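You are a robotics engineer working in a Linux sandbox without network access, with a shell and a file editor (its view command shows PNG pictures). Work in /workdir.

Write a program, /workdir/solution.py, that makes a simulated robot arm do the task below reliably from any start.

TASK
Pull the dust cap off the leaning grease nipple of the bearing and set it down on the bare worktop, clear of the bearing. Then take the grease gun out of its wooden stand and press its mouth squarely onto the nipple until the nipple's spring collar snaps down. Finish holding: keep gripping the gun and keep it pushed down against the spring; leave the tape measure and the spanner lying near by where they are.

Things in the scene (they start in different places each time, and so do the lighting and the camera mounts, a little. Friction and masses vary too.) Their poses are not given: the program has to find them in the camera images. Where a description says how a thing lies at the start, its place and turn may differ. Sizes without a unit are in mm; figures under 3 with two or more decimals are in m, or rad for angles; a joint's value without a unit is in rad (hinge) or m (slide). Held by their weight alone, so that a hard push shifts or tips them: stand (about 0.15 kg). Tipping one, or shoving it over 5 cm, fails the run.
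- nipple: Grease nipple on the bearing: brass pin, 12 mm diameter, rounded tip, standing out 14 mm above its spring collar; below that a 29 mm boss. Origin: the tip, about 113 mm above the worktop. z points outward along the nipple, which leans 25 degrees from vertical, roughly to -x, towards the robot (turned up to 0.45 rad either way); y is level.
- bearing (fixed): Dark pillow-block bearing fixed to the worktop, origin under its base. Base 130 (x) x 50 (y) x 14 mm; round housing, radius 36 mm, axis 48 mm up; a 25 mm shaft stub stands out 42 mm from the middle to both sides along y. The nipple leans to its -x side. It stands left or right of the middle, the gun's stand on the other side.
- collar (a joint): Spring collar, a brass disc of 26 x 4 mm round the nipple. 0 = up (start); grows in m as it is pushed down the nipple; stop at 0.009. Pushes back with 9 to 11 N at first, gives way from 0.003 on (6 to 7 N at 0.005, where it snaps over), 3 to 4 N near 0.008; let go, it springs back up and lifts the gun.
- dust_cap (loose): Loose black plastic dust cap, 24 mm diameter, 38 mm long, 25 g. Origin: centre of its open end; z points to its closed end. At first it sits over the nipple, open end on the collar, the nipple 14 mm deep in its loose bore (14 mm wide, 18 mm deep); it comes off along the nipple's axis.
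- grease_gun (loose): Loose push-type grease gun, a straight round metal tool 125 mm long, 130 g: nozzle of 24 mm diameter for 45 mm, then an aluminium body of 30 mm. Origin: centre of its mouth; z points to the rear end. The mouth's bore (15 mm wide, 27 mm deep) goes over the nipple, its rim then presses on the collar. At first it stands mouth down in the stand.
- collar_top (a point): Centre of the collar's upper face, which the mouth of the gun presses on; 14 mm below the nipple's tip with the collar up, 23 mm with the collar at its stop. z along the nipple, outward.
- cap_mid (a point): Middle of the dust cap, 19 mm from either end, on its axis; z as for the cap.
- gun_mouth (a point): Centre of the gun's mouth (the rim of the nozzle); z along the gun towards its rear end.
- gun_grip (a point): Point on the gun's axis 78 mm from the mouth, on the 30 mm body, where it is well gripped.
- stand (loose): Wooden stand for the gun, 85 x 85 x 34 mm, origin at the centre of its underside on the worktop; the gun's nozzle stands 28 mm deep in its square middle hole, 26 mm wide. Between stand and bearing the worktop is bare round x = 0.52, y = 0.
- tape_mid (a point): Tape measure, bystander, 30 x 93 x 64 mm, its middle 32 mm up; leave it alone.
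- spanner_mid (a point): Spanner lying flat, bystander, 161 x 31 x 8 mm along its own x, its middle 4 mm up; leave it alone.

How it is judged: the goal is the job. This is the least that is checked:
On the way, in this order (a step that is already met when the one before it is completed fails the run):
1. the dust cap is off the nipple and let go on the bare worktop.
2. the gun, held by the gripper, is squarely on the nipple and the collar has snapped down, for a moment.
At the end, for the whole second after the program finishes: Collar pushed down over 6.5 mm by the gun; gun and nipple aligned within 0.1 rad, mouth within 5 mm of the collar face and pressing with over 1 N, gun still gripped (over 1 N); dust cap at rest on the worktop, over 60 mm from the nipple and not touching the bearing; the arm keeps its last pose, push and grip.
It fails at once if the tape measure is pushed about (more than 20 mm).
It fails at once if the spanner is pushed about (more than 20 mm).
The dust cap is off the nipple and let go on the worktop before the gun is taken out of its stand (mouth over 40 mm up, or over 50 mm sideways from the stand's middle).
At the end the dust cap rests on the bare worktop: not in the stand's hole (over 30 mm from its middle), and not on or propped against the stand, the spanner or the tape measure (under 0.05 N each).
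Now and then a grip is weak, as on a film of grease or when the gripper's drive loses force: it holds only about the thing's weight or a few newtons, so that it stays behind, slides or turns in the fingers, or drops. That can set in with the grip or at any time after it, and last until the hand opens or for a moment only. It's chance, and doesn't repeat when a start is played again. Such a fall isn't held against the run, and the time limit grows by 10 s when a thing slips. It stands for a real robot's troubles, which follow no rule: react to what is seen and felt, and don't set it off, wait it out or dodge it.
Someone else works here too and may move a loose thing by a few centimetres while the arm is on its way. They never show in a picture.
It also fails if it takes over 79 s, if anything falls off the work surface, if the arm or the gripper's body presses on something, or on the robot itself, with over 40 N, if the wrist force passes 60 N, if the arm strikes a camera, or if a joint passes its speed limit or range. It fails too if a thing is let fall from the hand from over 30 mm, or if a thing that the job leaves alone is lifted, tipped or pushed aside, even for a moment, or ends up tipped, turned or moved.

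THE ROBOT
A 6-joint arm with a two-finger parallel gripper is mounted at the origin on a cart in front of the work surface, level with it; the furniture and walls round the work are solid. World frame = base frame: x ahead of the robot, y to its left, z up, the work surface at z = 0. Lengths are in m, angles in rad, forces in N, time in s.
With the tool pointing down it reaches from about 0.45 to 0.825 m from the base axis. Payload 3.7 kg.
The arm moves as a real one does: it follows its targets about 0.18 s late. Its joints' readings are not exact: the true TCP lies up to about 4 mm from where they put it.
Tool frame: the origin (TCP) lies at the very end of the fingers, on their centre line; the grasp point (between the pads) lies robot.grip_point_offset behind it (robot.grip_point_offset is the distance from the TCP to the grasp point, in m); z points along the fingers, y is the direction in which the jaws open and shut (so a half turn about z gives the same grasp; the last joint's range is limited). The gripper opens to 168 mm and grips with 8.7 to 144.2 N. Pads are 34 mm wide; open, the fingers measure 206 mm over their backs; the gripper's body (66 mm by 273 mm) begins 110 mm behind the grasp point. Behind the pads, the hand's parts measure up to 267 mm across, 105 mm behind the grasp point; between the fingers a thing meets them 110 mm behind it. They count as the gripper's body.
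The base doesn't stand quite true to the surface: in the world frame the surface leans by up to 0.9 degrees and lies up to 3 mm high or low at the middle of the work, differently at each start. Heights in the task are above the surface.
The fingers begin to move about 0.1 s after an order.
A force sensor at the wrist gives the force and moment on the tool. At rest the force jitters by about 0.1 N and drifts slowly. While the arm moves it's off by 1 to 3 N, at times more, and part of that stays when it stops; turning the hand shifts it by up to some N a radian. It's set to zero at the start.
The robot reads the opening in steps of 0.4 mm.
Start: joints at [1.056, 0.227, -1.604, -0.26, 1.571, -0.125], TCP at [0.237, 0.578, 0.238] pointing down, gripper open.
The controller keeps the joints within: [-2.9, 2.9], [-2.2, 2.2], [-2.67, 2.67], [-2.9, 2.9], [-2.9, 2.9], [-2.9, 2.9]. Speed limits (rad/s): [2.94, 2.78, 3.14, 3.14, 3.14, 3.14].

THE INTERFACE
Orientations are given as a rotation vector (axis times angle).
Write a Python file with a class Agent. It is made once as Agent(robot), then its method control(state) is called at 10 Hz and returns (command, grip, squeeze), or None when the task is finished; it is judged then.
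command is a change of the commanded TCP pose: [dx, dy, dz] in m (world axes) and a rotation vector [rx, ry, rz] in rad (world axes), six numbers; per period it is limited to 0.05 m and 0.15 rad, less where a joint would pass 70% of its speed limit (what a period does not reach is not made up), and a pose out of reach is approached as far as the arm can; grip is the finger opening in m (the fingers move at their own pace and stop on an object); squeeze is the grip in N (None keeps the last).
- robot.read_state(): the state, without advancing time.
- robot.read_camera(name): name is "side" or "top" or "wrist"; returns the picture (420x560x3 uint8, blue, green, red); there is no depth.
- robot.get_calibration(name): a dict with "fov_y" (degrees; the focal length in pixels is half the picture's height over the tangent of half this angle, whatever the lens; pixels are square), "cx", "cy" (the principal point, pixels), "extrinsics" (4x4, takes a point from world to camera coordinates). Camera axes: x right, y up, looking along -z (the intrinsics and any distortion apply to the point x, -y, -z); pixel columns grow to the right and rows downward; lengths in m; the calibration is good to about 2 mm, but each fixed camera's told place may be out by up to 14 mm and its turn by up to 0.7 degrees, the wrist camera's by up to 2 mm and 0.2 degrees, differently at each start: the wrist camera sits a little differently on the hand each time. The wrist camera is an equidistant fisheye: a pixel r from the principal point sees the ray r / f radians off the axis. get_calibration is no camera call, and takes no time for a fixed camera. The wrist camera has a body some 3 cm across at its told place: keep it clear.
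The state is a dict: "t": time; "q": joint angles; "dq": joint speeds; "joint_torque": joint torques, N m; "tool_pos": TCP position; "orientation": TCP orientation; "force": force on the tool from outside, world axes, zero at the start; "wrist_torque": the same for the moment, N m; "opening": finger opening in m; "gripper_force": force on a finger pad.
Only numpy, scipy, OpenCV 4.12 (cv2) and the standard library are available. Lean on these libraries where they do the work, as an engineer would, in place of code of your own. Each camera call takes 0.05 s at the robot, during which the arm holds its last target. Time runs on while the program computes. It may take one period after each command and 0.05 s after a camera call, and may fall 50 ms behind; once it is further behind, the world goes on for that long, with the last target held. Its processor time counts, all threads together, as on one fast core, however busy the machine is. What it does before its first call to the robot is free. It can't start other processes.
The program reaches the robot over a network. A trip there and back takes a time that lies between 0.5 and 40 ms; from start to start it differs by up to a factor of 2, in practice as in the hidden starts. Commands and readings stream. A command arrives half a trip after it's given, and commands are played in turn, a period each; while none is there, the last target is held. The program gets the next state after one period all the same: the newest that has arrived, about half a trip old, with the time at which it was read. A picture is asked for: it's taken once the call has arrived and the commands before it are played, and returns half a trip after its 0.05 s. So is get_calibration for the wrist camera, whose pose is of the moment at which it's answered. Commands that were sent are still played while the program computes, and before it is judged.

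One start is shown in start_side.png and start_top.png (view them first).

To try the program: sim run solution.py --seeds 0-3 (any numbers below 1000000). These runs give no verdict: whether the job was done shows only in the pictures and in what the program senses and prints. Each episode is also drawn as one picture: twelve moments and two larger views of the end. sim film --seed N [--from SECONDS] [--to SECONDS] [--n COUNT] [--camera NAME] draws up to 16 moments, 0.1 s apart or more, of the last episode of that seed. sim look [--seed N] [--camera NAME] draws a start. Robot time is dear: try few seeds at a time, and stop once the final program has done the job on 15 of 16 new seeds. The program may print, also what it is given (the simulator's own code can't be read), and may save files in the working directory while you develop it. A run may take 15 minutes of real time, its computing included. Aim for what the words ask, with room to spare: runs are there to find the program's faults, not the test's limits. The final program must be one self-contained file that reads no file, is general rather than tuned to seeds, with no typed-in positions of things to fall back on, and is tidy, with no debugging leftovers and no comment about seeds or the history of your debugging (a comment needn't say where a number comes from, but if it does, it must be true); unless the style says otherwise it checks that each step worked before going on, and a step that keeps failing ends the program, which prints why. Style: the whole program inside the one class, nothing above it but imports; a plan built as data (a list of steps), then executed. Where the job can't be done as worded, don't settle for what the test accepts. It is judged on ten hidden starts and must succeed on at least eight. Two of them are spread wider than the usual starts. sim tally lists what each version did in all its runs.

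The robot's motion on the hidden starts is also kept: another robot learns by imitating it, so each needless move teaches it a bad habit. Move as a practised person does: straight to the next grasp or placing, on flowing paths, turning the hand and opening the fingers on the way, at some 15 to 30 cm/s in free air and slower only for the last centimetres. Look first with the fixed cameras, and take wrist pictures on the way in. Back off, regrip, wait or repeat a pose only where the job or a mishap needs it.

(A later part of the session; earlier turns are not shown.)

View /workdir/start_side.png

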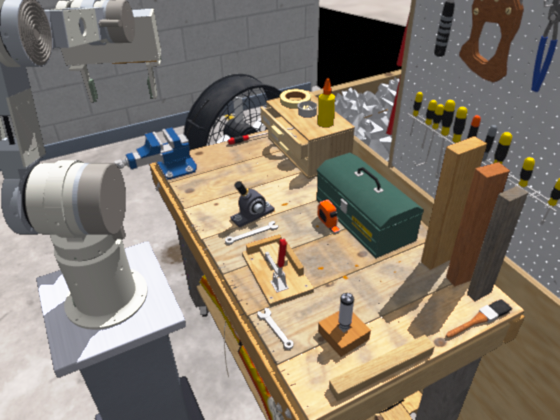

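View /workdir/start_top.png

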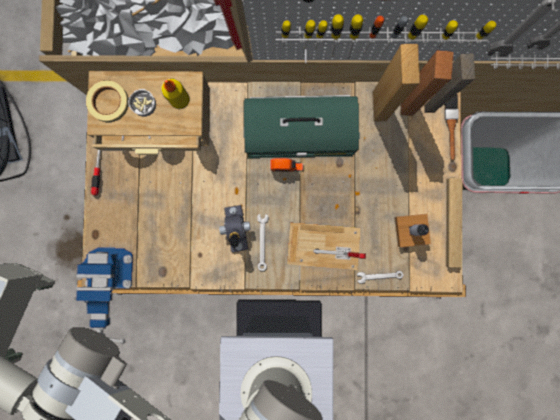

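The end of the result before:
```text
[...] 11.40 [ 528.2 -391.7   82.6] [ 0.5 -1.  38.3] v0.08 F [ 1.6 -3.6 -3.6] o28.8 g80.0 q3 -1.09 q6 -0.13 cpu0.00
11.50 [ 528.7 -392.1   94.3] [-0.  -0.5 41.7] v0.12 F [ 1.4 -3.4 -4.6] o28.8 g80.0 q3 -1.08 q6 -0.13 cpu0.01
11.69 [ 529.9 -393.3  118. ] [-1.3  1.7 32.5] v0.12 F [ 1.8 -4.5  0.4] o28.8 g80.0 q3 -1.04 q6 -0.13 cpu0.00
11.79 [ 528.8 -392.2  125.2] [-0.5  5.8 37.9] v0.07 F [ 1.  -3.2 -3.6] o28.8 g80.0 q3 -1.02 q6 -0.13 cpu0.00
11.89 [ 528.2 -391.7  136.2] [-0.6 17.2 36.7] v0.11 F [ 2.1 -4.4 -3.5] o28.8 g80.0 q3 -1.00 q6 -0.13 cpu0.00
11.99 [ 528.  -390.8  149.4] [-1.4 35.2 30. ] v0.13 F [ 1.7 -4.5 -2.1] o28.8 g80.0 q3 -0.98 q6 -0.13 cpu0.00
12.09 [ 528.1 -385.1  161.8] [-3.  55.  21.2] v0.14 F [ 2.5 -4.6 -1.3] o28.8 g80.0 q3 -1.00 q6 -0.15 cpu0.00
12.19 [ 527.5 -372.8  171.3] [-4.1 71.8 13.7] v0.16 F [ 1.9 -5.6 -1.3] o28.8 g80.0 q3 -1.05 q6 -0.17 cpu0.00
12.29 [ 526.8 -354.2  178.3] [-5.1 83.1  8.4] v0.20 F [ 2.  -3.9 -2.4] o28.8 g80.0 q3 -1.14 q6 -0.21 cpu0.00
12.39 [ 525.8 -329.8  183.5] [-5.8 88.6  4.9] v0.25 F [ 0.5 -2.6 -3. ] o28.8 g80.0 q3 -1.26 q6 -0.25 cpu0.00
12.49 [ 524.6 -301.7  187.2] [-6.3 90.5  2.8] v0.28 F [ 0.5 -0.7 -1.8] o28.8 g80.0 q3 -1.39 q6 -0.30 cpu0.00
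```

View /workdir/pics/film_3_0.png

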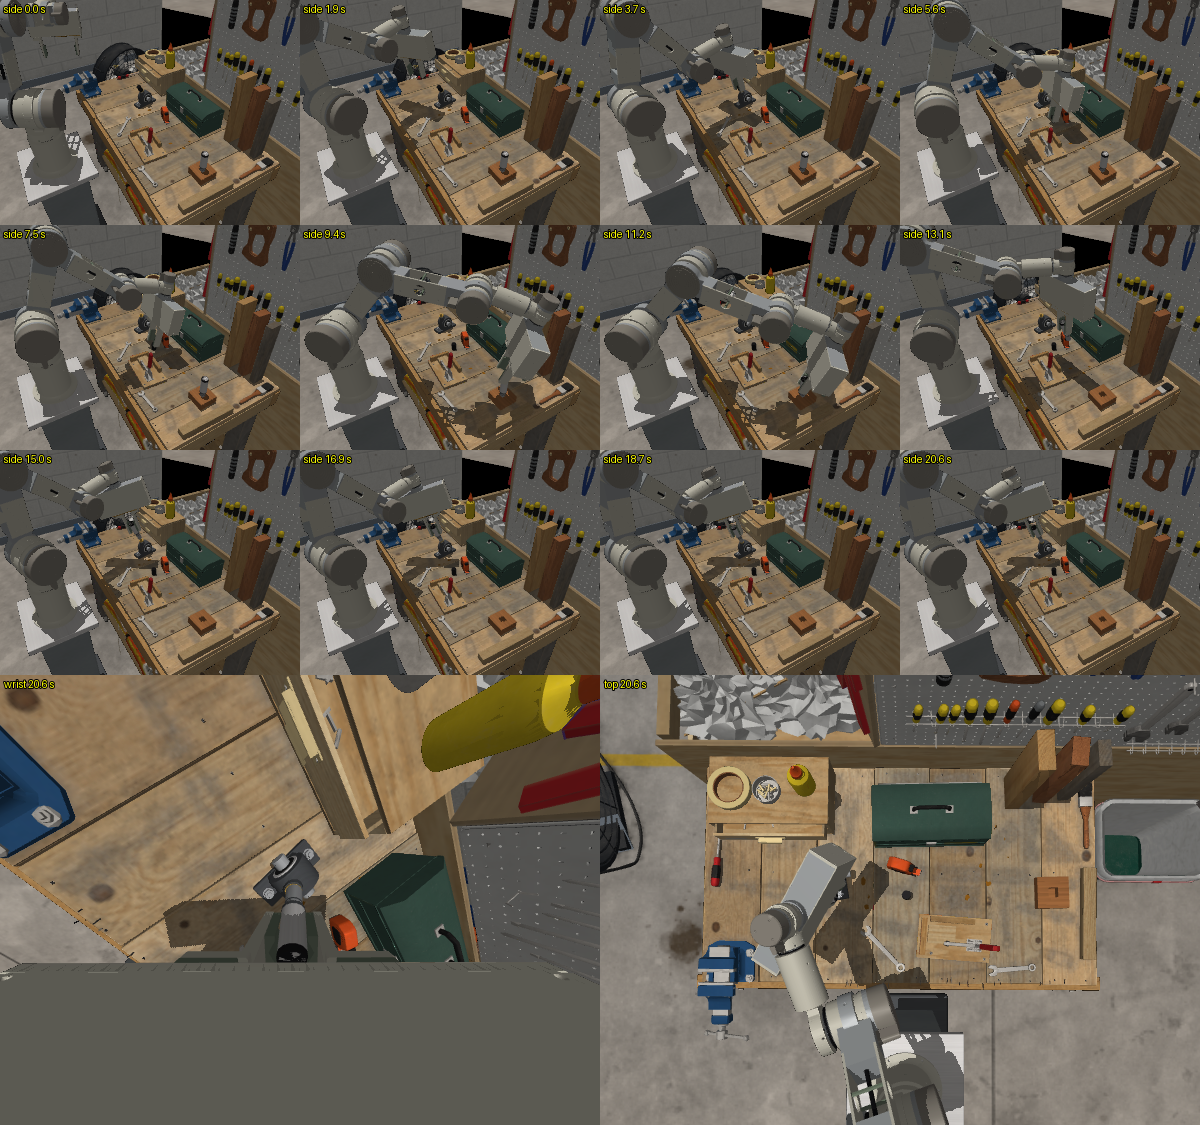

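```bash
cd /workdir; cat > t2.py <<'E'
from show import *
d=load(0)
class RR(R):
    def read_camera(s,n): return s.im
r=RR();a=Agent(r);a.calibration=d['cal']
def V(d,i):
    r.im=d['ims'][i];v=a.view('wrist',np.eye(4));w=d['views'][i][0];v.update(w);return v
held=d['log'][-2][4];print(held)
def cyl(rad,l,h,F=np.eye(4)):
    an=np.linspace(0,2*np.pi,28,endpoint=False);return a.apply(F,np.array([[rad*np.cos(t),rad*np.sin(t),z] for z in (l,h) for t in an]))
ims=[]
for i in (8,9,10,11,12,13,16):
    v=V(d,i);v['hidden']=None;v['from_world']=v['from_world']@v['tool']
    m=[('dark',[cyl(.015,.122,.125)]),('grey',[cyl(.015,.045,.1245),cyl(.012,0,.045)])]
    c=np.array([285,240.]);W=80;S=5
    im=cv2.resize(cv2.getRectSubPix(d['ims'][i],(W,2*W),tuple(c-.5)),None,fx=S,fy=S,interpolation=cv2.INTER_CUBIC);im=(255*(im/255)**.7).astype('uint8')
    for l in a.outline(v,m,held):
        for p in l[1]: cv2.circle(im,tuple(((p-c+[W/2,W]+.5)*S-.5).round().astype(int)),1,(0,255,0),-1)
    ims.append(im)
cv2.imwrite('a.png',np.hstack([ims[k] for k in (0,2,5,6)]))
E
python3 t2.py
```

View /workdir/a.png

```text
[[ 0.9465  0.     -0.3228  0.0267]
 [ 0.     -1.     -0.      0.0004]
 [-0.3228  0.     -0.9465  0.0626]
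 [ 0.      0.      0.      1.    ]]
```

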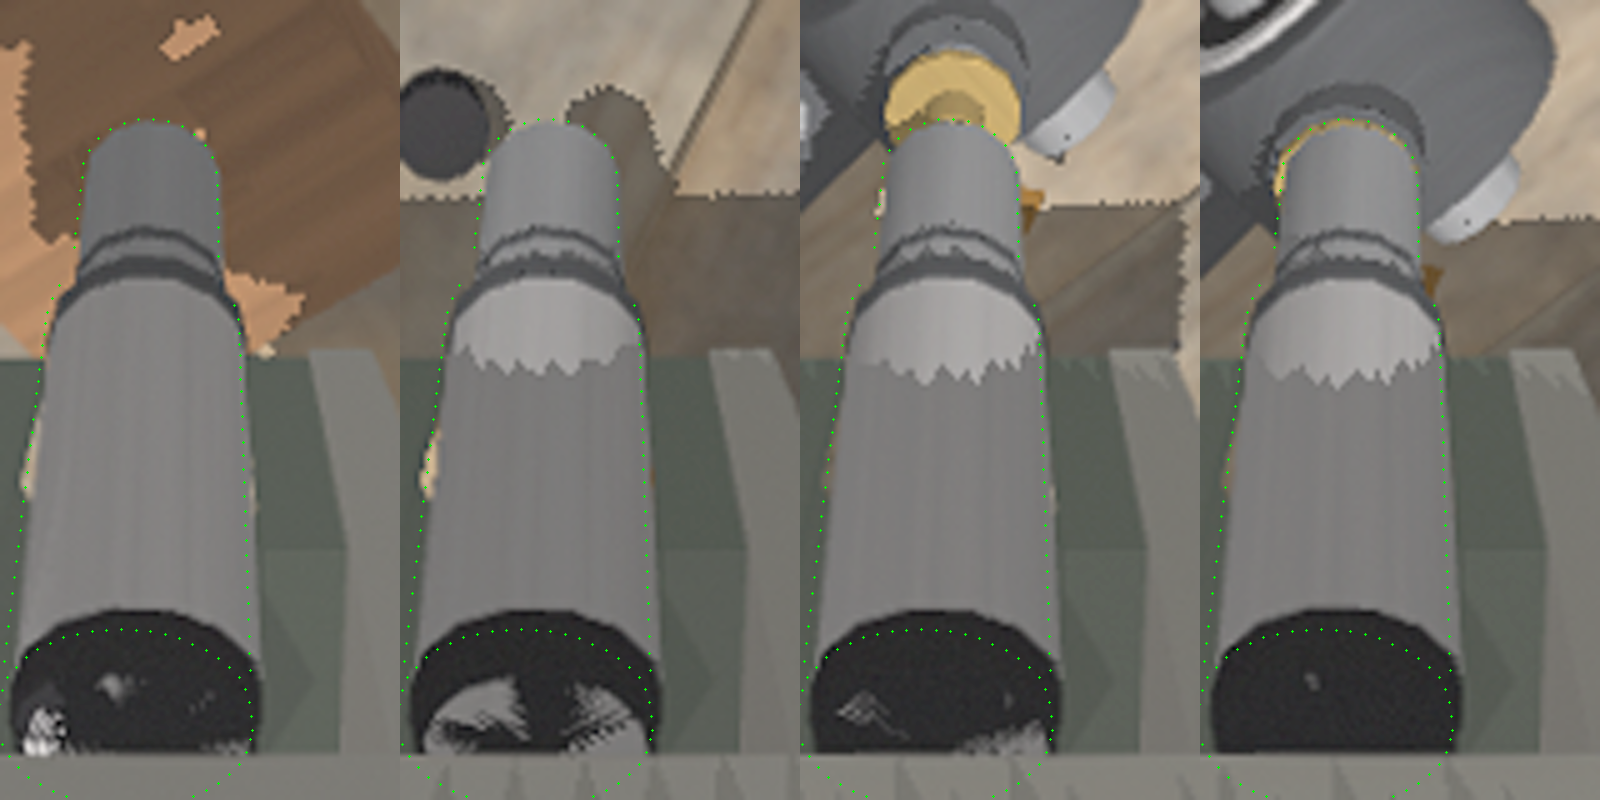

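```bash
cd /workdir; cp solution.py v1.py; python3 - <<'E'
s=open('v1.py').read()
head=s[:s.index("    def __init__(self, robot):")]
motion=s[s.index("    # ---------------------------------------------------------------- motion"):]
head=head.replace("""    OPEN = 0.064
    CAP_SQUEEZE, GUN_SQUEEZE = 20.0, 80.0
""","""    FEED = 0.014                    # m/s over the nipple and against the collar
""").replace("""    CAP_WIDTH, CAP_LENGTH, CAP_GRIP = 0.024, 0.038, 0.026
    GUN_WIDTH, GUN_LENGTH, GUN_GRIP = 0.030, 0.125, 0.078
    GUN_SEAT = 0.006                # height of the mouth in the stand
""","""    GUN_SEAT = 0.006                # height of the mouth in the stand
""").replace("""    BUMP_FORCE = 22.0
""","""    BUMP_FORCE = 22.0
    STIFFNESS = 25000.0             # N/m of the arm against its commanded pose
""")
mid='''    def __init__(self, robot):
        cv2.setNumThreads(1)
        self.robot = robot
        self.build_models()
        # "grip" is measured from the open end; "site" says where the thing is to be fetched
        self.cap = {"name": "cap", "model": self.cap_model, "width": 0.024, "length": 0.038,
                    "grip": 0.026, "opening": 0.06, "squeeze": 20.0, "site": None}
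        self.gun = {"name": "gun", "model": self.gun_model, "width": 0.030, "length": 0.125,
                    "grip": 0.078, "opening": 0.09, "squeeze": 80.0, "site": None}
        # name, action, and the remedy after a mishap, which names the step to go on with
        self.plan = [
            ("survey the bench", self.survey, self.survey_again),
            ("grip the cap", self.grip_cap, self.recover_cap),
            ("set the cap down", self.set_cap_down, self.recover_cap),
            ("leave the cap", self.leave_cap, self.recover_cap),
            ("grip the gun", self.grip_gun, self.recover_gun),
            ("carry the gun", self.carry_gun, self.recover_gun),
            ("press the gun", self.press_gun, self.recover_press),
        ]
        self.runner = self.execute()
        self.state = None
        self.grip, self.squeeze = self.cap["opening"], self.cap["squeeze"]
        self.item = None            # the thing being handled
        self.held = None            # its pose in the tool frame while it is gripped
        self.tape_box = np.zeros((0, 2, 3))
        self.under_way = False      # the path to the next thing has been started already
        self.regrips = 0

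    def control(self, state):
        self.state = state
        command = next(self.runner, None)
        return None if command is None else (command, self.grip, self.squeeze)

    def execute(self):
        self.target = self.tool()
        names = [name for name, _, _ in self.plan]
        failures = dict.fromkeys(names, 0)
        index, mending = 0, False
        while index < len(self.plan):
            name, action, remedy = self.plan[index]
            try:
                if mending:
                    index, mending = names.index((yield from remedy())), False
                else:
                    yield from action()
                    index += 1
            except self.Mishap as mishap:
                failures[name] += 1
                print(f"{self.state['t']:.1f} s, {name}: {mishap}")
                yield self.halt()
                if failures[name] == self.TRIES:
                    print(f"giving up: '{name}' failed {self.TRIES} times")
                    return
                mending, self.under_way = True, False
        print("done: the cap is on the worktop and the gun holds the collar down")

    # ---------------------------------------------------------------- steps

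    def survey(self):
        """Finds the bearing and the gun's stand in the top picture."""
        self.calibration = {name: self.robot.get_calibration(name) for name in ("top", "wrist")}
        self.mount = np.linalg.inv(self.calibration["wrist"]["extrinsics"] @ self.tool())
        self.top_error = np.zeros(3)
        self.overview = self.top_view()
        self.bearing = self.find_on_bench(self.overview, self.capped_model)
        self.stand = self.find_on_bench(self.overview, self.stand_model)
        if self.bearing is None or self.stand is None:
            raise self.Mishap("the bearing and the gun's stand are not both in the top picture")
        self.bearing_from_above = self.bearing["pose"][:3, 3].copy()
        self.on_nipple = self.site(self.capped_model, self.bearing, self.collar_on_bearing)
        self.in_stand = self.site(self.stand_model, self.stand, self.pose([0, 0, self.GUN_SEAT]))
        self.cap["site"], self.gun["site"] = self.on_nipple, self.in_stand
        yield from ()

    def grip_cap(self):
        self.aim_at(self.cap, [])
        yield from self.fetch((0.24, 0.12, 0.045))
        self.map_clutter()

    def set_cap_down(self):
        """Draws the cap off along the nipple, puts it on a bare spot and lets go."""
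        cap = self.target @ self.held
        lift = 0.05 * cap[:3, 2] if self.near_nipple(cap) else [0, 0, max(0.12 - cap[2, 3], 0.01)]
        spot = self.shifted(self.bare_spot(), [0, 0, 0.005])
        self.set_path([self.shifted(self.target, lift)], self.approach(spot, self.held, self.UP * 0.06))
        yield from self.follow()
        yield from self.lower_until_touch(0.02)
        self.cap_put = self.tool() @ self.held
        yield from self.let_go()

    def leave_cap(self):
        """Rises towards the gun, and checks on the way that the cap stayed where it was put."""
        self.aim_at(self.gun, [self.shifted(self.target, self.UP * 0.07)])
        yield from self.follow(self.to_go[0] - 0.06)
        view = self.wrist_view()
        if not self.track(view, self.cap_model, self.estimate(self.cap_put, 0.004, 0.05, 0.05), search=False):
            fallen = self.find_fallen(view, self.cap)
            if fallen is None or not self.lies_clear(fallen["pose"]):
                raise self.Mishap("the cap is not where it was put")
        self.under_way = True

    def grip_gun(self):
        if not self.under_way:
            self.aim_at(self.gun, [])
        yield from self.fetch((0.22, 0.11, 0.035))

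    def carry_gun(self):
        """Lifts the gun clear and brings its mouth in line just above the nipple."""
        self.spin, _ = self.nipple_spin(self.held)

        def poses():
            mouth = self.collar() @ self.spin @ self.pose([0, 0, self.PIN + 0.006])
            return self.approach(mouth, self.held, 0.04 * mouth[:3, 2])

        gun = self.target @ self.held
        lift = 0.03 * gun[:3, 2] if self.near_nipple(gun) else [0, 0, max(0.12 - gun[2, 3], 0.01)]
        self.set_path([self.shifted(self.target, lift)], poses())
        if self.over_stand(gun):
            yield from self.follow(self.to_go[0] - 0.045)
            if self.track_held(self.wrist_view()) > 0.006:
                raise self.Mishap("it stays behind in the stand")
        for distance in (0.2, 0.07):
            yield from self.follow(distance)
            self.look_at_nipple()
            self.goal = poses()[-1]
        yield from self.follow()

    def press_gun(self):
        """Feeds the gun along the nipple, yielding sideways, until the collar is on its stop."""
        if not self.look_at_nipple():
            raise self.Mishap("the nipple is not seen")
        line = self.collar() @ self.spin
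        axis = line[:3, 2]
        yield from self.line_up(line)
        rest = self.state["force"]
        touch, peak, dip, steady, blocked, height = None, 0.0, np.inf, 0, 0, np.inf
        while steady < 3:
            self.check_held()
            off_line = (self.tool() @ self.held - line)[:3, 3]
            before, height = height, off_line @ axis
            ordered = (self.target @ self.held - line)[:3, 3] @ axis
            force = self.state["force"] - rest
            push = force @ axis
            side = force - push * axis
            excess = max(np.linalg.norm(side) - 2 - 0.15 * abs(push), 0.0)
            give = side / (np.linalg.norm(side) + 1e-9) * min(excess / self.STIFFNESS, 0.0006)
            line = self.shifted(line, give)
            feed = self.FEED * self.PERIOD
            if touch is None and height > 0.004:
                if push > 3.5 or excess > 3:    # the rim has met the nipple's tip
                    feed, blocked = min(ordered - height + 0.0004, 0.0004), blocked + 1
            elif touch is None:
                if push > 3.5:
                    touch = (height + min(before, height + feed)) / 2
                elif height < -0.007:
                    raise self.Mishap("the collar is not felt")
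            if touch is not None:
                travel = touch - height
                peak, dip = (max(peak, push), dip) if travel < 0.004 else (peak, min(dip, push))
                creep = np.clip(0.25 * (self.HOLD_FORCE - push) / self.STIFFNESS, -0.0004, 0.00025)
                free = ordered - (touch - self.STROKE + 0.0005)
                feed = np.clip(free, creep, feed) if free > 0 else creep
                if travel < 0.006 and push > 1.3 * self.HOLD_FORCE:
                    feed, blocked = ordered - height + 0.0004, blocked + 1
                if travel > self.STROKE + 0.003 or (travel > 0.004 and peak < 6.5):
                    raise self.Mishap("it slides in the fingers")
                on_stop = travel > 0.007 and abs(push - self.HOLD_FORCE) < 2.5
                steady = steady + 1 if on_stop else 0
            if blocked > 15:
                raise self.Mishap("it does not go down the nipple")
            centring = 0.0 if excess > 0 or touch is not None else 0.15
            yield self.command(self.shifted(self.target, give - feed * axis - centring * (off_line - height * axis)))
        if dip > 0.8 * peak:
            raise self.Mishap("no snap was felt")
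        self.track_held(self.wrist_view())
        if (self.tool() @ self.held)[:3, 2] @ axis < np.cos(0.06):
            raise self.Mishap("it is not square on the nipple")
        if (self.state["force"] - rest) @ axis < 0.7 * self.HOLD_FORCE:
            raise self.Mishap("the push does not last")

    # ---------------------------------------------------------------- remedies

    def survey_again(self):
        yield self.command(self.target)
        return "survey the bench"

    def recover_cap(self):
        if self.held is not None:
            return "set the cap down"
        self.grip = self.cap["opening"]
        if self.cap["site"] is self.on_nipple and np.linalg.norm((self.target - self.collar())[:3, 3]) < 0.13:
            yield from self.go_to(self.approach(self.collar() @ self.spin, self.hold, 0.065 * self.collar()[:3, 2])[0])
            if self.track(self.wrist_view(), self.capped_model, self.bearing):
                return "grip the cap"
        self.map_clutter()
        yield from self.hunt(self.cap)
        return "grip the gun" if self.lies_clear(self.cap["site"]["estimate"]["pose"]) else "grip the cap"

    def recover_gun(self):
        if self.held is not None:
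            self.track_held(self.wrist_view())
            gun = self.target @ self.held
            if not self.over_stand(gun):
                return "carry the gun"
            drop = gun[2, 3] - self.place_of(self.in_stand)[2, 3] - 0.004
            if drop > 0.002:
                yield from self.go_to(self.shifted(self.target, -self.UP * drop), slowly=True)
            yield from self.let_go()
            return "grip the gun"
        self.grip = self.gun["opening"]
        yield from self.hunt(self.gun)
        return "grip the gun"

    def recover_press(self):
        """Grips afresh if the gun has slid with its mouth on the collar; otherwise lines it up again."""
        if self.held is None:
            return (yield from self.recover_gun())
        yield self.command(self.target)
        slip = self.track_held(self.wrist_view())
        mouth = self.apply(np.linalg.inv(self.collar()), (self.tool() @ self.held)[:3, 3])
        loose = slip > 0.002 or self.state["gripper_force"] < 0.5 * self.squeeze
        if not loose or mouth[2] > 0.005 or np.linalg.norm(mouth[:2]) > 0.006:
            return "carry the gun"
        self.regrips += 1
        self.grip = self.gun["width"] + 0.006 * self.regrips
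        for _ in range(1 + self.regrips):
            yield self.command(self.target)
        astray = self.gun["grip"] - self.grip_height(self.held)
        if abs(astray) > 0.02:
            yield from self.go_to(self.shifted(self.target, astray * self.collar()[:3, 2]), slowly=True)
        yield from self.close_on(self.shifted(self.collar(), -0.001 * self.collar()[:3, 2]))
        self.held_prior = self.in_hand(self.held, 0.001, 0.001, 0.15, pivot=0.0)
        self.track_held(self.wrist_view())
        self.held_prior = self.in_hand(self.held)
        return "press the gun"

    def hunt(self, item):
        """Finds a lost thing: from just above, or else in the top picture with the arm swung aside."""
        azimuth = np.arctan2(self.target[1, 3], self.target[0, 3])
        here = self.coordinates(self.target)
        aside = (azimuth + (0.75 if azimuth < 0.25 else -0.75), 1.15)
        lookouts = [(np.r_[here[:2], max(here[2], 0.2), here[3:]], self.wrist_view)] + [
            (np.array([0.55 * np.cos(a), 0.55 * np.sin(a), 0.28, 0, 0, a]), self.top_view) for a in aside]
        for lookout, camera in lookouts:
            yield from self.go_to(self.pose_at(lookout))
            view = camera()
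            if item is self.gun and self.seen_in_stand(view):
                item["site"] = self.in_stand
                return
            fallen = self.find_fallen(view, item)
            if fallen is not None:
                item["site"] = self.site(item["model"], fallen, np.eye(4))
                return
        raise self.Mishap(f"the {item['name']} is nowhere to be seen")

    # ---------------------------------------------------------------- gripping and placing

    @staticmethod
    def site(model, estimate, seat):
        """Where a thing is fetched from: the model to look for, its pose, and the thing's seat on it."""
        return {"model": model, "estimate": estimate, "seat": seat}

    def place_of(self, site):
        """The thing's pose, its x axis turned to point ahead if it stands and up if it lies."""
        pose = site["estimate"]["pose"] @ site["seat"]
        side = np.cross(pose[:3, 2], self.UP if self.is_lying(pose) else [1, 0, 0])
        pose[:3, 1] = side / np.linalg.norm(side)
        pose[:3, 0] = np.cross(pose[:3, 1], pose[:3, 2])
        return pose

    @staticmethod
    def is_lying(pose):
        return abs(pose[2, 2]) < 0.7

    def grasp(self, item, slant, beside=0.0):
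        """Pose in the tool frame of a thing whose open end is slanted towards the camera."""
        return (self.pose([0, 0, -self.robot.grip_point_offset], [0, slant, 0])
                @ self.flip @ self.pose([-beside, 0, -item["grip"]]))

    def grip_height(self, held):
        """How far from its open end a thing is gripped."""
        return ([0, 0, -self.robot.grip_point_offset] - held[:3, 3]) @ held[:3, 2]

    def approach(self, thing, hold, back):
        """Tool poses that have the thing shifted by back, and then in place."""
        tool = thing @ np.linalg.inv(hold)
        return [self.shifted(tool, back), tool]

    def aim_at(self, item, departure):
        """Chooses how to grip the thing where it is now, and lays the path there."""
        self.item, thing = item, self.place_of(item["site"])
        if self.is_lying(thing):
            back = self.UP * 0.12
            slants = np.radians([50, 60, 75, 90] if item is self.gun else [90])
            tips = self.robot.grip_point_offset * np.sin(slants) + 0.017 * np.cos(slants)
            holds = [self.grasp(item, slant, tip + 0.005 - item["width"] / 2) for slant, tip in zip(slants, tips)]
            # A lying thing may be taken a little askew, since the closing fingers turn it into line.
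            middle = self.pose([0, 0, item["grip"]])
            spins = [(middle @ self.pose(turn=[skew, 0, 0]) @ np.linalg.inv(middle), 0.1 * abs(np.sin(skew)) + (abs(skew) % np.pi))
                     for skew in ((0, -0.35, 0.35) if item is self.gun else (0, np.pi))]
        else:
            back = thing[:3, 2] * (item["length"] - item["grip"] + 0.045)
            holds = [self.grasp(item, slant) for slant in np.radians([12, 18, 25])]
            reach = 1.6 if item is self.gun else 1.0
            spins = [(self.pose(turn=[0, 0, angle]), 0.0 if item is self.gun else 0.1 * abs(angle))
                     for angle in np.linspace(-reach, reach, 13)]
        later = [self.nipple_spin(hold)[1] if item is self.gun else 0.0 for hold in holds]
        self.spin, self.hold = self.cheapest(
            ((spin, hold), self.approach(thing @ spin, hold, back), skewed + then)
            for (spin, skewed), (hold, then) in itertools.product(spins, zip(holds, later)))
        arrival = self.approach(thing @ self.spin, self.hold, back)
        beside = np.linalg.norm(np.cross((self.target - arrival[1])[:3, 3], back)) / np.linalg.norm(back)
        turned = np.linalg.norm((self.coordinates(self.target) - self.coordinates(arrival[1]))[3:])
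        self.set_path(departure, arrival[1:] if beside < 0.006 and turned < 0.3 else arrival)

    def fetch(self, looks):
        """Follows the path in, correcting it from wrist pictures at the given distances, and grips."""
        item, site = self.item, self.item["site"]
        lying = self.is_lying(self.place_of(site))
        self.grip = item["width"] + 0.03 if lying else item["opening"]
        self.squeeze = item["squeeze"]
        for distance in [look for look in looks[:-1] if look < self.to_go[0]] + [looks[-1]]:
            yield from self.follow(distance)
            seen = self.track(self.wrist_view(), site["model"], site["estimate"])
            goal = self.place_of(site) @ self.spin @ np.linalg.inv(self.hold)
            shift, self.goal = np.linalg.norm((goal - self.goal)[:3, 3]), goal
            if not seen and distance < 0.15:
                raise self.Mishap(f"the {item['name']} is not seen where it was")
        if shift < 0.004:
            self.grip = item["width"] + 0.018
        yield from self.follow()
        yield from self.close_on(self.place_of(site))

    def close_on(self, thing):
        self.grip, self.held = 0.0, None
        for period in range(15):
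            before = self.state["opening"]
            yield self.command(self.target)
            if period > 1 and before - self.state["opening"] < 0.001:
                break
        if abs(self.state["opening"] - self.item["width"]) > 0.004:
            raise self.Mishap(f"the fingers closed to {1000 * self.state['opening']:.0f} mm")
        seen = np.linalg.inv(self.tool()) @ thing
        axis = seen[:3, 2]
        gripped = seen[:3, 3] + self.grip_height(seen) * axis
        self.held = (self.pose(gripped * [1, 0, 1], [0, np.arctan2(-axis[0], -axis[2]), 0])
                     @ self.flip @ self.pose([0, 0, -self.grip_height(seen)]))
        self.held_prior = self.in_hand(self.held)

    def let_go(self):
        self.grip, self.held = self.item["width"] + 0.018, None
        for _ in range(2):
            yield self.command(self.target)

    def check_held(self):
        if self.held is not None and self.state["opening"] < self.item["width"] - 0.004:
            self.held = None
            raise self.Mishap("it slipped out of the fingers")

    def lower_until_touch(self, limit, step=0.0008):
        rest = self.state["force"][2]
        for _ in range(round(limit / step)):
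            self.check_held()
            if self.state["force"][2] - rest > 2.5:
                yield self.command(self.shifted(self.target, self.UP * (self.tool() - self.target)[2, 3]))
                return
            if self.tool()[2, 3] < 0.008 + self.level(self.tool()[:3, 3]):
                return              # the cap has been pushed up between the fingers, so it is down
            yield self.command(self.shifted(self.target, -self.UP * step))
        raise self.Mishap("the worktop is not felt")

    def line_up(self, line):
        """Turns the gun about its mouth and shifts it sideways until it lies on the line's z axis."""
        gun = np.linalg.inv(line) @ self.target @ self.held
        turn = cv2.Rodrigues(gun[:3, :3])[0].ravel()
        periods = int(max(np.linalg.norm(turn) / 0.025, np.linalg.norm(gun[:2, 3]) / 0.002) + 0.5)
        for left in np.linspace(1, 0, max(periods, 1) + 1)[1:]:
            pose = self.pose(gun[:3, 3] * [left, left, 1], left * turn)
            yield self.command(line @ pose @ np.linalg.inv(self.held))

    def nipple_spin(self, hold):
        """The hand's turn about the nipple and its cost.

        The jaws should close mostly along the lean, so that a loosened gun rests on a pad.
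        """
        collar = self.collar() @ self.pose([0, 0, -self.STROKE])
        costs = {}
        for angle in np.linspace(-1.76, 1.76, 17):
            poses = self.approach(collar @ self.pose(turn=[0, 0, angle]), hold, 0.07 * collar[:3, 2])
            costs[angle] = (self.strain(poses, None) + 0.4 * abs(abs(angle) - 1.1)
                            + 0.05 * abs(self.arm(poses[1])["roll"]))
        angle = min(costs, key=costs.get)
        return self.pose(turn=[0, 0, angle]), costs[angle]

    def collar(self):
        return self.bearing["pose"] @ self.collar_on_bearing

    def near_nipple(self, thing):
        return np.linalg.norm((thing - self.collar())[:3, 3]) < 0.04

    def over_stand(self, gun):
        x, y, z = (gun - self.place_of(self.in_stand))[:3, 3]
        return np.hypot(x, y) < 0.008 and z < 0.07 and not self.is_lying(gun)

    def level(self, point):
        """Height of the worktop under the point, going by the bearing's base."""
        normal, origin = self.bearing["pose"][:3, 2], self.bearing["pose"][:3, 3]
        return np.clip(origin[2] - normal[:2] @ (point - origin)[:2], -0.008, 0.008)

    def bare_spot(self):
        """Pose for the cap near the bare middle, with room for the fingers and the hand."""
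        rest = np.eye(4)
        if self.is_lying(self.place_of(self.cap["site"])):
            rest = self.pose([self.cap["grip"], 0, self.cap["width"] / 2], [0, -np.pi / 2, 0])
        options = []
        for x, y, yaw in itertools.product((-0.015, 0, 0.015), np.linspace(-0.04, 0.04, 5), (-0.3, 0, 0.3)):
            spot = self.pose(self.BARE_MIDDLE + [x, y, 0.5 * self.level(self.BARE_MIDDLE)], [0, 0, yaw])
            room = self.room_at(self.apply(spot, np.array([[0, -0.025, 0], [0, 0, 0], [0, 0.025, 0]])))
            options.append((spot @ rest, self.approach(spot @ rest, self.held, self.UP * 0.06),
                            30 * max(0.0, 0.045 - room) + 4 * np.hypot(x, y)))
        return self.cheapest(options)

    def lies_clear(self, cap):
        """Whether a fallen cap has bare worktop all round it."""
        middle = self.apply(cap, np.array([[0, 0, self.cap["length"] / 2]]))
        return (self.room_at(middle) > 0.035 and self.gap(middle, self.FURNISHINGS) > 0.03
                and np.linalg.norm(middle[0] - self.stand["pose"][:3, 3]) > 0.1
                and np.linalg.norm(middle[0] - self.bearing["pose"][:3, 3]) > 0.1)

'''
def rep(a,b):
    global motion
    assert a in motion,a
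    motion=motion.replace(a,b)
def cut(a,b,new):
    global motion
    i=motion.index(a);j=motion.index(b,i);motion=motion[:i]+new+motion[j:]
head=head.replace("    BARE_MIDDLE = np.array([0.52, 0.0, 0.0])\n","    BARE_MIDDLE = np.array([0.52, 0.0, 0.0])\n    UP = np.array([0.0, 0.0, 1.0])\n    CELL, MAP_CORNER, MAP_SHAPE = 0.003, np.array([0.31, -0.54]), (150, 360)\n").replace("from scipy.spatial.transform import Rotation\n","")
rep('''    def set_path(self, departure, arrival):
        """Lays a path with rounded corners: slow through the departure and arrival poses, fast between."""
''','''    def halt(self):
        """The command to stop; if the hand is pressing on something, right where it is."""
        pressing = np.linalg.norm(self.state["force"] - self.rest_force) > 0.5 * self.BUMP_FORCE
        return self.command(self.tool() if pressing else self.target)

    def go_to(self, pose, slowly=False):
        self.set_path([pose] if slowly else [], [pose])
        yield from self.follow()

    def set_path(self, departure, arrival):
        """Lays a path with rounded corners: slow through the departure and arrival poses, fast between."""
''')
rep('''        speeds = ([1.5 * self.NEAR] * len(departure) + [self.FAST] * (len(between) + 1)
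                  + [self.NEAR] * (len(arrival) - 1))
        legs = np.diff(corners, axis=0)
        times = np.r_[0, np.cumsum(np.maximum(np.linalg.norm(legs[:, :3], axis=1) / speeds,
                                              np.linalg.norm(legs[:, 3:], axis=1) / self.TURN_RATE) + 1e-6)]
''','''        legs = np.diff(corners, axis=0)
        lengths, turns = np.linalg.norm(legs[:, :3], axis=1), np.linalg.norm(legs[:, 3:], axis=1)
        speeds = np.clip(lengths / 0.55, self.NEAR, 0.2)
        free = slice(len(departure), len(departure) + len(between) + 1)
        speeds[free] = np.clip(lengths[free].sum() / 0.4, self.NEAR, self.FAST)
        times = np.r_[0, np.cumsum(np.maximum(lengths / speeds, turns / self.TURN_RATE) + 1e-6)]
''')
rep("self.final_leg = np.linalg.norm(legs[-1, :3])","self.final_leg = lengths[-1]")
cut("    def choose(self","    @staticmethod\n    def gap",'''    def cheapest(self, options):
        """Of (choice, tool poses, extra cost), the choice that is clear, in reach and least turn away."""
        roll = self.arm(self.target)["roll"]
        return min(options, key=lambda option: self.strain(option[1], None) + option[2]
                   + 0.1 * abs(self.arm(option[1][-1])["roll"] - roll))[0]

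    def strain(self, tools, held):
        """0 for poses that are well clear and well within reach; about 1 at a touch or a limit."""
        limit = max(max((0.25 - arm["span"]) / 0.07, (arm["span"] - 0.6) / 0.045, (abs(arm["bend"]) - 0.8) / 0.4,
                        (abs(arm["roll"]) - 2.5) / 0.3, (0.24 - arm["height"]) / 0.08, 0.0)
                    for arm in map(self.arm, tools))
        tips = self.finger_points if held is None else np.r_[self.finger_points, self.apply(held, self.foot_points)]
        body, tips = (np.concatenate([self.apply(tool, points) for tool in tools]) for points in (self.body_points, tips))
        fixed = np.r_[self.FURNISHINGS, self.tape_box]
        gap = min(self.gap(tips, fixed), self.gap(body, np.r_[fixed, self.work_boxes()]), body[:, 2].min() - 0.045)
        return limit ** 2 + max(1 - gap / 0.035, 0.0) ** 2

    def work_boxes(self):
        """Keep-out boxes round the bearing, the nipple and the stand with the gun, if it is in there."""
        bearing, stand = self.bearing["pose"][:3, 3], self.stand["pose"][:3, 3]
        height = 0.132 if self.gun["site"] is self.in_stand else 0.034
        return np.array([[bearing - [0.06, 0.04, 0], bearing + [0.06, 0.04, 0.085]],
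                         [self.collar()[:3, 3] - 0.015, self.collar()[:3, 3] + 0.015],
                         [stand - [0.02, 0.02, 0], stand + [0.02, 0.02, height]]])

''')
cut("    def joints(tool)","    def coordinates",'''    def arm(tool):
        """The arm's posture for a tool pose: shoulder to joint 4, that joint's height, wrist bend and roll.

        The link lengths were fitted to the arm's own joint and pose readings.
        """
        x, y, z = tool[:3, 3] - 0.3134 * tool[:3, 2]
        base = np.arctan2(y, x) - np.arcsin(0.078 / max(np.hypot(x, y), 0.08))
        radial, across = np.array([[np.cos(base), np.sin(base), 0], [-np.sin(base), np.cos(base), 0]])
        pitch = np.arctan2(tool[:3, 2] @ radial, -tool[2, 2])
        link = radial * np.cos(pitch) + [0, 0, np.sin(pitch)]
        joint = np.array([x, y, z]) - 0.2302 * link
        return {"span": np.hypot(max(joint @ radial, 0.0), joint[2] - 0.3096), "height": joint[2],
                "bend": np.arcsin(np.clip(tool[:3, 2] @ across, -1, 1)),
                "roll": np.arctan2(-link @ tool[:3, 1], link @ tool[:3, 0])}

''')
rep('''        self.gun_model = [("grey", [cylinder(0.015, 0.045, 0.1245), cylinder(0.012, 0, 0.045)])]
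''','''        self.gun_model = [("dark", [cylinder(0.015, 0.119, 0.125)]),
                          ("grey", [cylinder(0.015, 0.045, 0.122), cylinder(0.012, 0, 0.045)])]
''')
cut("        body = box((-0.033","    def view(",'''        self.palm = [box((0, 0.036), (y, y + 0.034), (-0.117, -0.16)) for y in np.linspace(-0.136, 0.102, 8)]
        camera = [[0.105, 0, -0.21]]
        self.body_points = np.r_[box((-0.033, 0.033), np.linspace(-0.136, 0.136, 9), (-0.117, -0.2)), camera]
        self.finger_points = box((-0.017, 0.017), (-0.05, 0, 0.05), (-0.005, -0.04, -0.08))
        self.foot_points = box((-0.011, 0.011), (-0.011, 0.011), (0, 0.035))

''')
rep('''        return self.view("top", self.calibration["top"]["extrinsics"])''','''        return self.view("top", self.calibration["top"]["extrinsics"] @ self.pose(self.top_error))''')
rep('''        view["hidden"][280:] = 1
        for side in (-1, 1):
            self.paint(view, view["hidden"], (self.finger + [0, self.state["opening"] / 2, 0]) * [1, side, 1])
''','''        view["hidden"][round(view["centre"][1]) + 110:] = 1
        finger = self.finger + [0, self.state["opening"] / 2, 0]
        for solid in self.palm + [finger, finger * [1, -1, 1]]:
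            self.paint(view, view["hidden"], solid)
''')
cut("    def cluttered(","    @staticmethod\n    def estimate",'''    def bench_maps(self, view, height):
        """The colour maps laid out on the worktop's grid, less the bare wood's values."""
        cells = np.moveaxis(np.indices(self.MAP_SHAPE), 0, -1).reshape(-1, 2) * self.CELL + self.MAP_CORNER
        pixels = self.pixels(view, np.c_[cells, np.full(len(cells), height)]).reshape(*self.MAP_SHAPE, 2)
        seen = np.ones(self.MAP_SHAPE, bool)
        if view["hidden"] is not None:
            seen = self.sample(view["hidden"], pixels, outside=1) == 0
        maps = {colour: self.sample(view[colour], pixels) for colour in ("grey", "red", "dark")}
        wood = seen & (maps["grey"] < np.percentile(maps["grey"][seen], 60))
        return {colour: (values - np.median(values[wood])) * seen for colour, values in maps.items()}

    def map_clutter(self):
        """Aligns the first top picture on the bearing, and maps what is not bare wood in it."""
        self.top_error = self.bearing_from_above - self.bearing["pose"][:3, 3]
        overview = dict(self.overview, from_world=self.overview["from_world"] @ self.pose(self.top_error))
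        maps = self.bench_maps(overview, 0.01)
        self.grey_at_start = maps["grey"] > 0.75
        clutter = self.grey_at_start | (maps["red"] > 2.2)
        self.room = self.CELL * cv2.distanceTransform((~clutter).astype(np.uint8), cv2.DIST_L2, 5)
        _, _, blobs, _ = cv2.connectedComponentsWithStats((maps["red"] > 2.2).astype(np.uint8))
        self.tape_box = np.array([[np.r_[self.MAP_CORNER + self.CELL * np.array([row, column]), 0],
                                   np.r_[self.MAP_CORNER + self.CELL * np.array([row + rows, column + columns]), 0.066]]
                                  for column, row, columns, rows, area in blobs[1:] if area > 100]).reshape(-1, 2, 3)

    def room_at(self, points):
        """Least distance from the points to anything that is not bare wood."""
        return self.sample(self.room, ((points[:, :2] - self.MAP_CORNER) / self.CELL)[:, ::-1], outside=0).min()

''')
rep("def find_on_bench(self, view, model, yaws):","def find_on_bench(self, view, model):")
rep('''        matches = [self.match(view, model, [self.pose([0.53, y, 0], [0, 0, yaw]) for yaw in yaws], 0.18)
''','''        yaws = np.linspace(-0.6, 0.6, 5)
        matches = [self.match(view, model, [self.pose([0.53, y, 0], [0, 0, yaw]) for yaw in yaws], 0.18)
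''')
rep('''    def match(self, view''','''    def seen_in_stand(self, view):
        if view["fisheye"]:
            return self.track(view, self.stand_model, self.stand)
        stand = self.find_on_bench(view, self.stand_model)
        if stand is None or self.fit(view, self.stand_model, stand, (2,))[2].min() < 0.45:
            return False
        self.stand.update(stand)
        return True

    def find_fallen(self, view, item):
        """Tries the thing's model on each grey patch that was not there at the start; an estimate or None."""
        radius, length = item["width"] / 2, item["length"]
        new = (self.bench_maps(view, radius)["grey"] > 0.75) & ~self.grey_at_start
        new = cv2.morphologyEx(new.astype(np.uint8), cv2.MORPH_OPEN, np.ones((4, 4), np.uint8))
        best, found = 0.65, None
        for contour in cv2.findContours(new, cv2.RETR_LIST, cv2.CHAIN_APPROX_NONE)[0]:
            if not 0.25 < cv2.contourArea(contour) * self.CELL ** 2 / (2 * radius * length) < 3:
                continue
            mean, axes = cv2.PCACompute(contour[:, 0, ::-1] * self.CELL + self.MAP_CORNER, None)
            ground = np.r_[mean[0], 0] + self.UP * self.level(np.r_[mean[0], 0])
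            heading = np.arctan2(axes[0, 1], axes[0, 0])
            guesses = [self.pose(ground, [0, 0, heading + turn]) @ self.pose([length / 2, 0, radius], [0, -np.pi / 2, 0])
                       for turn in ((0, np.pi) if item is self.gun else (0, 1.0, -1.0))]
            for guess in guesses + ([self.pose(ground)] if item is self.cap else []):
                reaches = (12, 8, 4, 2) if view["fisheye"] else (5, 3, 2)
                pose, _, support = self.fit(view, item["model"], self.estimate(guess, 0.01, 0.02, 0.3, 0.002), reaches)
                score = 0.7 * support[-1] + 0.3 * support[0]
                if score > best:
                    best, found = score, self.estimate(pose, 0.008, 0.05, 0.15, 0.003)
        return found

    def look_at_nipple(self):
        """Updates the gun's pose in the hand and the bearing's pose; says if the bearing was seen."""
        view = self.wrist_view()
        self.track_held(view)
        for _, solids in self.gun_model:
            for solid in solids:
                self.paint(view, view["hidden"], self.apply(view["tool"] @ self.held, solid * [1.15, 1.15, 1]))
        return self.track(view, self.bare_model, self.bearing, search=False)

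    def in_hand(self, held, across=0.0006, along=0.001, swing=0.01, pivot=None):
        """An estimate in the tool frame, for a thing that can slide and swing between the pads."""
        lever = -held[:3, 2] * (self.grip_height(held) if pivot is None else pivot)
        turns = [np.r_[np.cross(held[:3, k], lever), held[:3, k]] for k in range(3)]
        shifts = [np.r_[held[:3, k], 0, 0, 0] for k in range(3)]
        root = np.array(shifts + turns).T * [across, 0.0015, along, 0.005, swing, 1e-4]
        return {"pose": held, "covariance": root @ root.T}

    def track_held(self, view):
        """Measures the gun's pose in the hand; gives how far it has slipped since it was last known."""
        view = dict(view, from_world=view["from_world"] @ view["tool"])
        known = self.held_prior["pose"]
        pose, _, support = self.fit(view, self.gun_model, self.held_prior, (4, 2))
        if support[0] < 0.7 or support.sum() < 1.2:
            pivot = self.pose([0, 0, self.grip_height(known)])
            starts = [known @ pivot @ self.pose(turn=[0, swing, 0]) @ self.pose([0, 0, -slide]) @ np.linalg.inv(pivot)
                      for slide in (-0.012, 0, 0.015, 0.03) for swing in (-0.25, 0, 0.25)]
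            fits = [self.fit(view, self.gun_model, self.in_hand(start, 0.0015, 0.01, 0.12), (12, 5, 2)) for start in starts]
            slipped, _, best = max(fits, key=lambda fit: fit[2].sum())
            if best.sum() > support.sum() + 0.25:
                pose, self.held_prior = slipped, self.in_hand(slipped)
        self.held = pose
        return np.linalg.norm((pose - known)[:3, 3] * [1, 0, 1])

    def match(self, view''')
rep("def track(self, view, model, estimate):","def track(self, view, model, estimate, search=True):")
rep('''        if support.min() < 0.6:
            turns = [estimate["pose"] @ spin for spin in self.spins((0, -0.25, 0.25))]
            prior = self.estimate(self.match(view, model, turns, 0.07)[1], 0.008, 0.008, 0.15, 0.005)
            pose, covariance, support = self.fit(view, model, prior, (10, 6, 3, 2))
        if support.min() < 0.6:
            return False
''','''        if search and not self.convincing(support):
            place, turn = estimate["pose"][:3, 3], self.shifted(estimate["pose"], -estimate["pose"][:3, 3])
            guesses = [self.pose(place, [0, 0, yaw]) @ turn for yaw in (0, -0.3, 0.3)]
            prior = self.estimate(self.match(view, model, guesses, 0.07)[1], 0.008, 0.008, 0.2, 0.003)
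            pose, covariance, support = self.fit(view, model, prior, (10, 6, 3, 2))
        if not self.convincing(support):
            return False
''')
rep('''    def outline(self''','''    @staticmethod
    def convincing(support):
        return support[-1] > 0.65 and support.min() > 0.5

    def outline(self''')
open('solution.py','w').write(head+mid+motion)
E
sed -i 's/        self.regrips = 0/        self.regrips = 0\n        self.rest_force = np.zeros(3)/' solution.py
sim run dev.py --seeds 1-2; python3 show.py 1; cp a.png a0.png; python3 show.py 2
```

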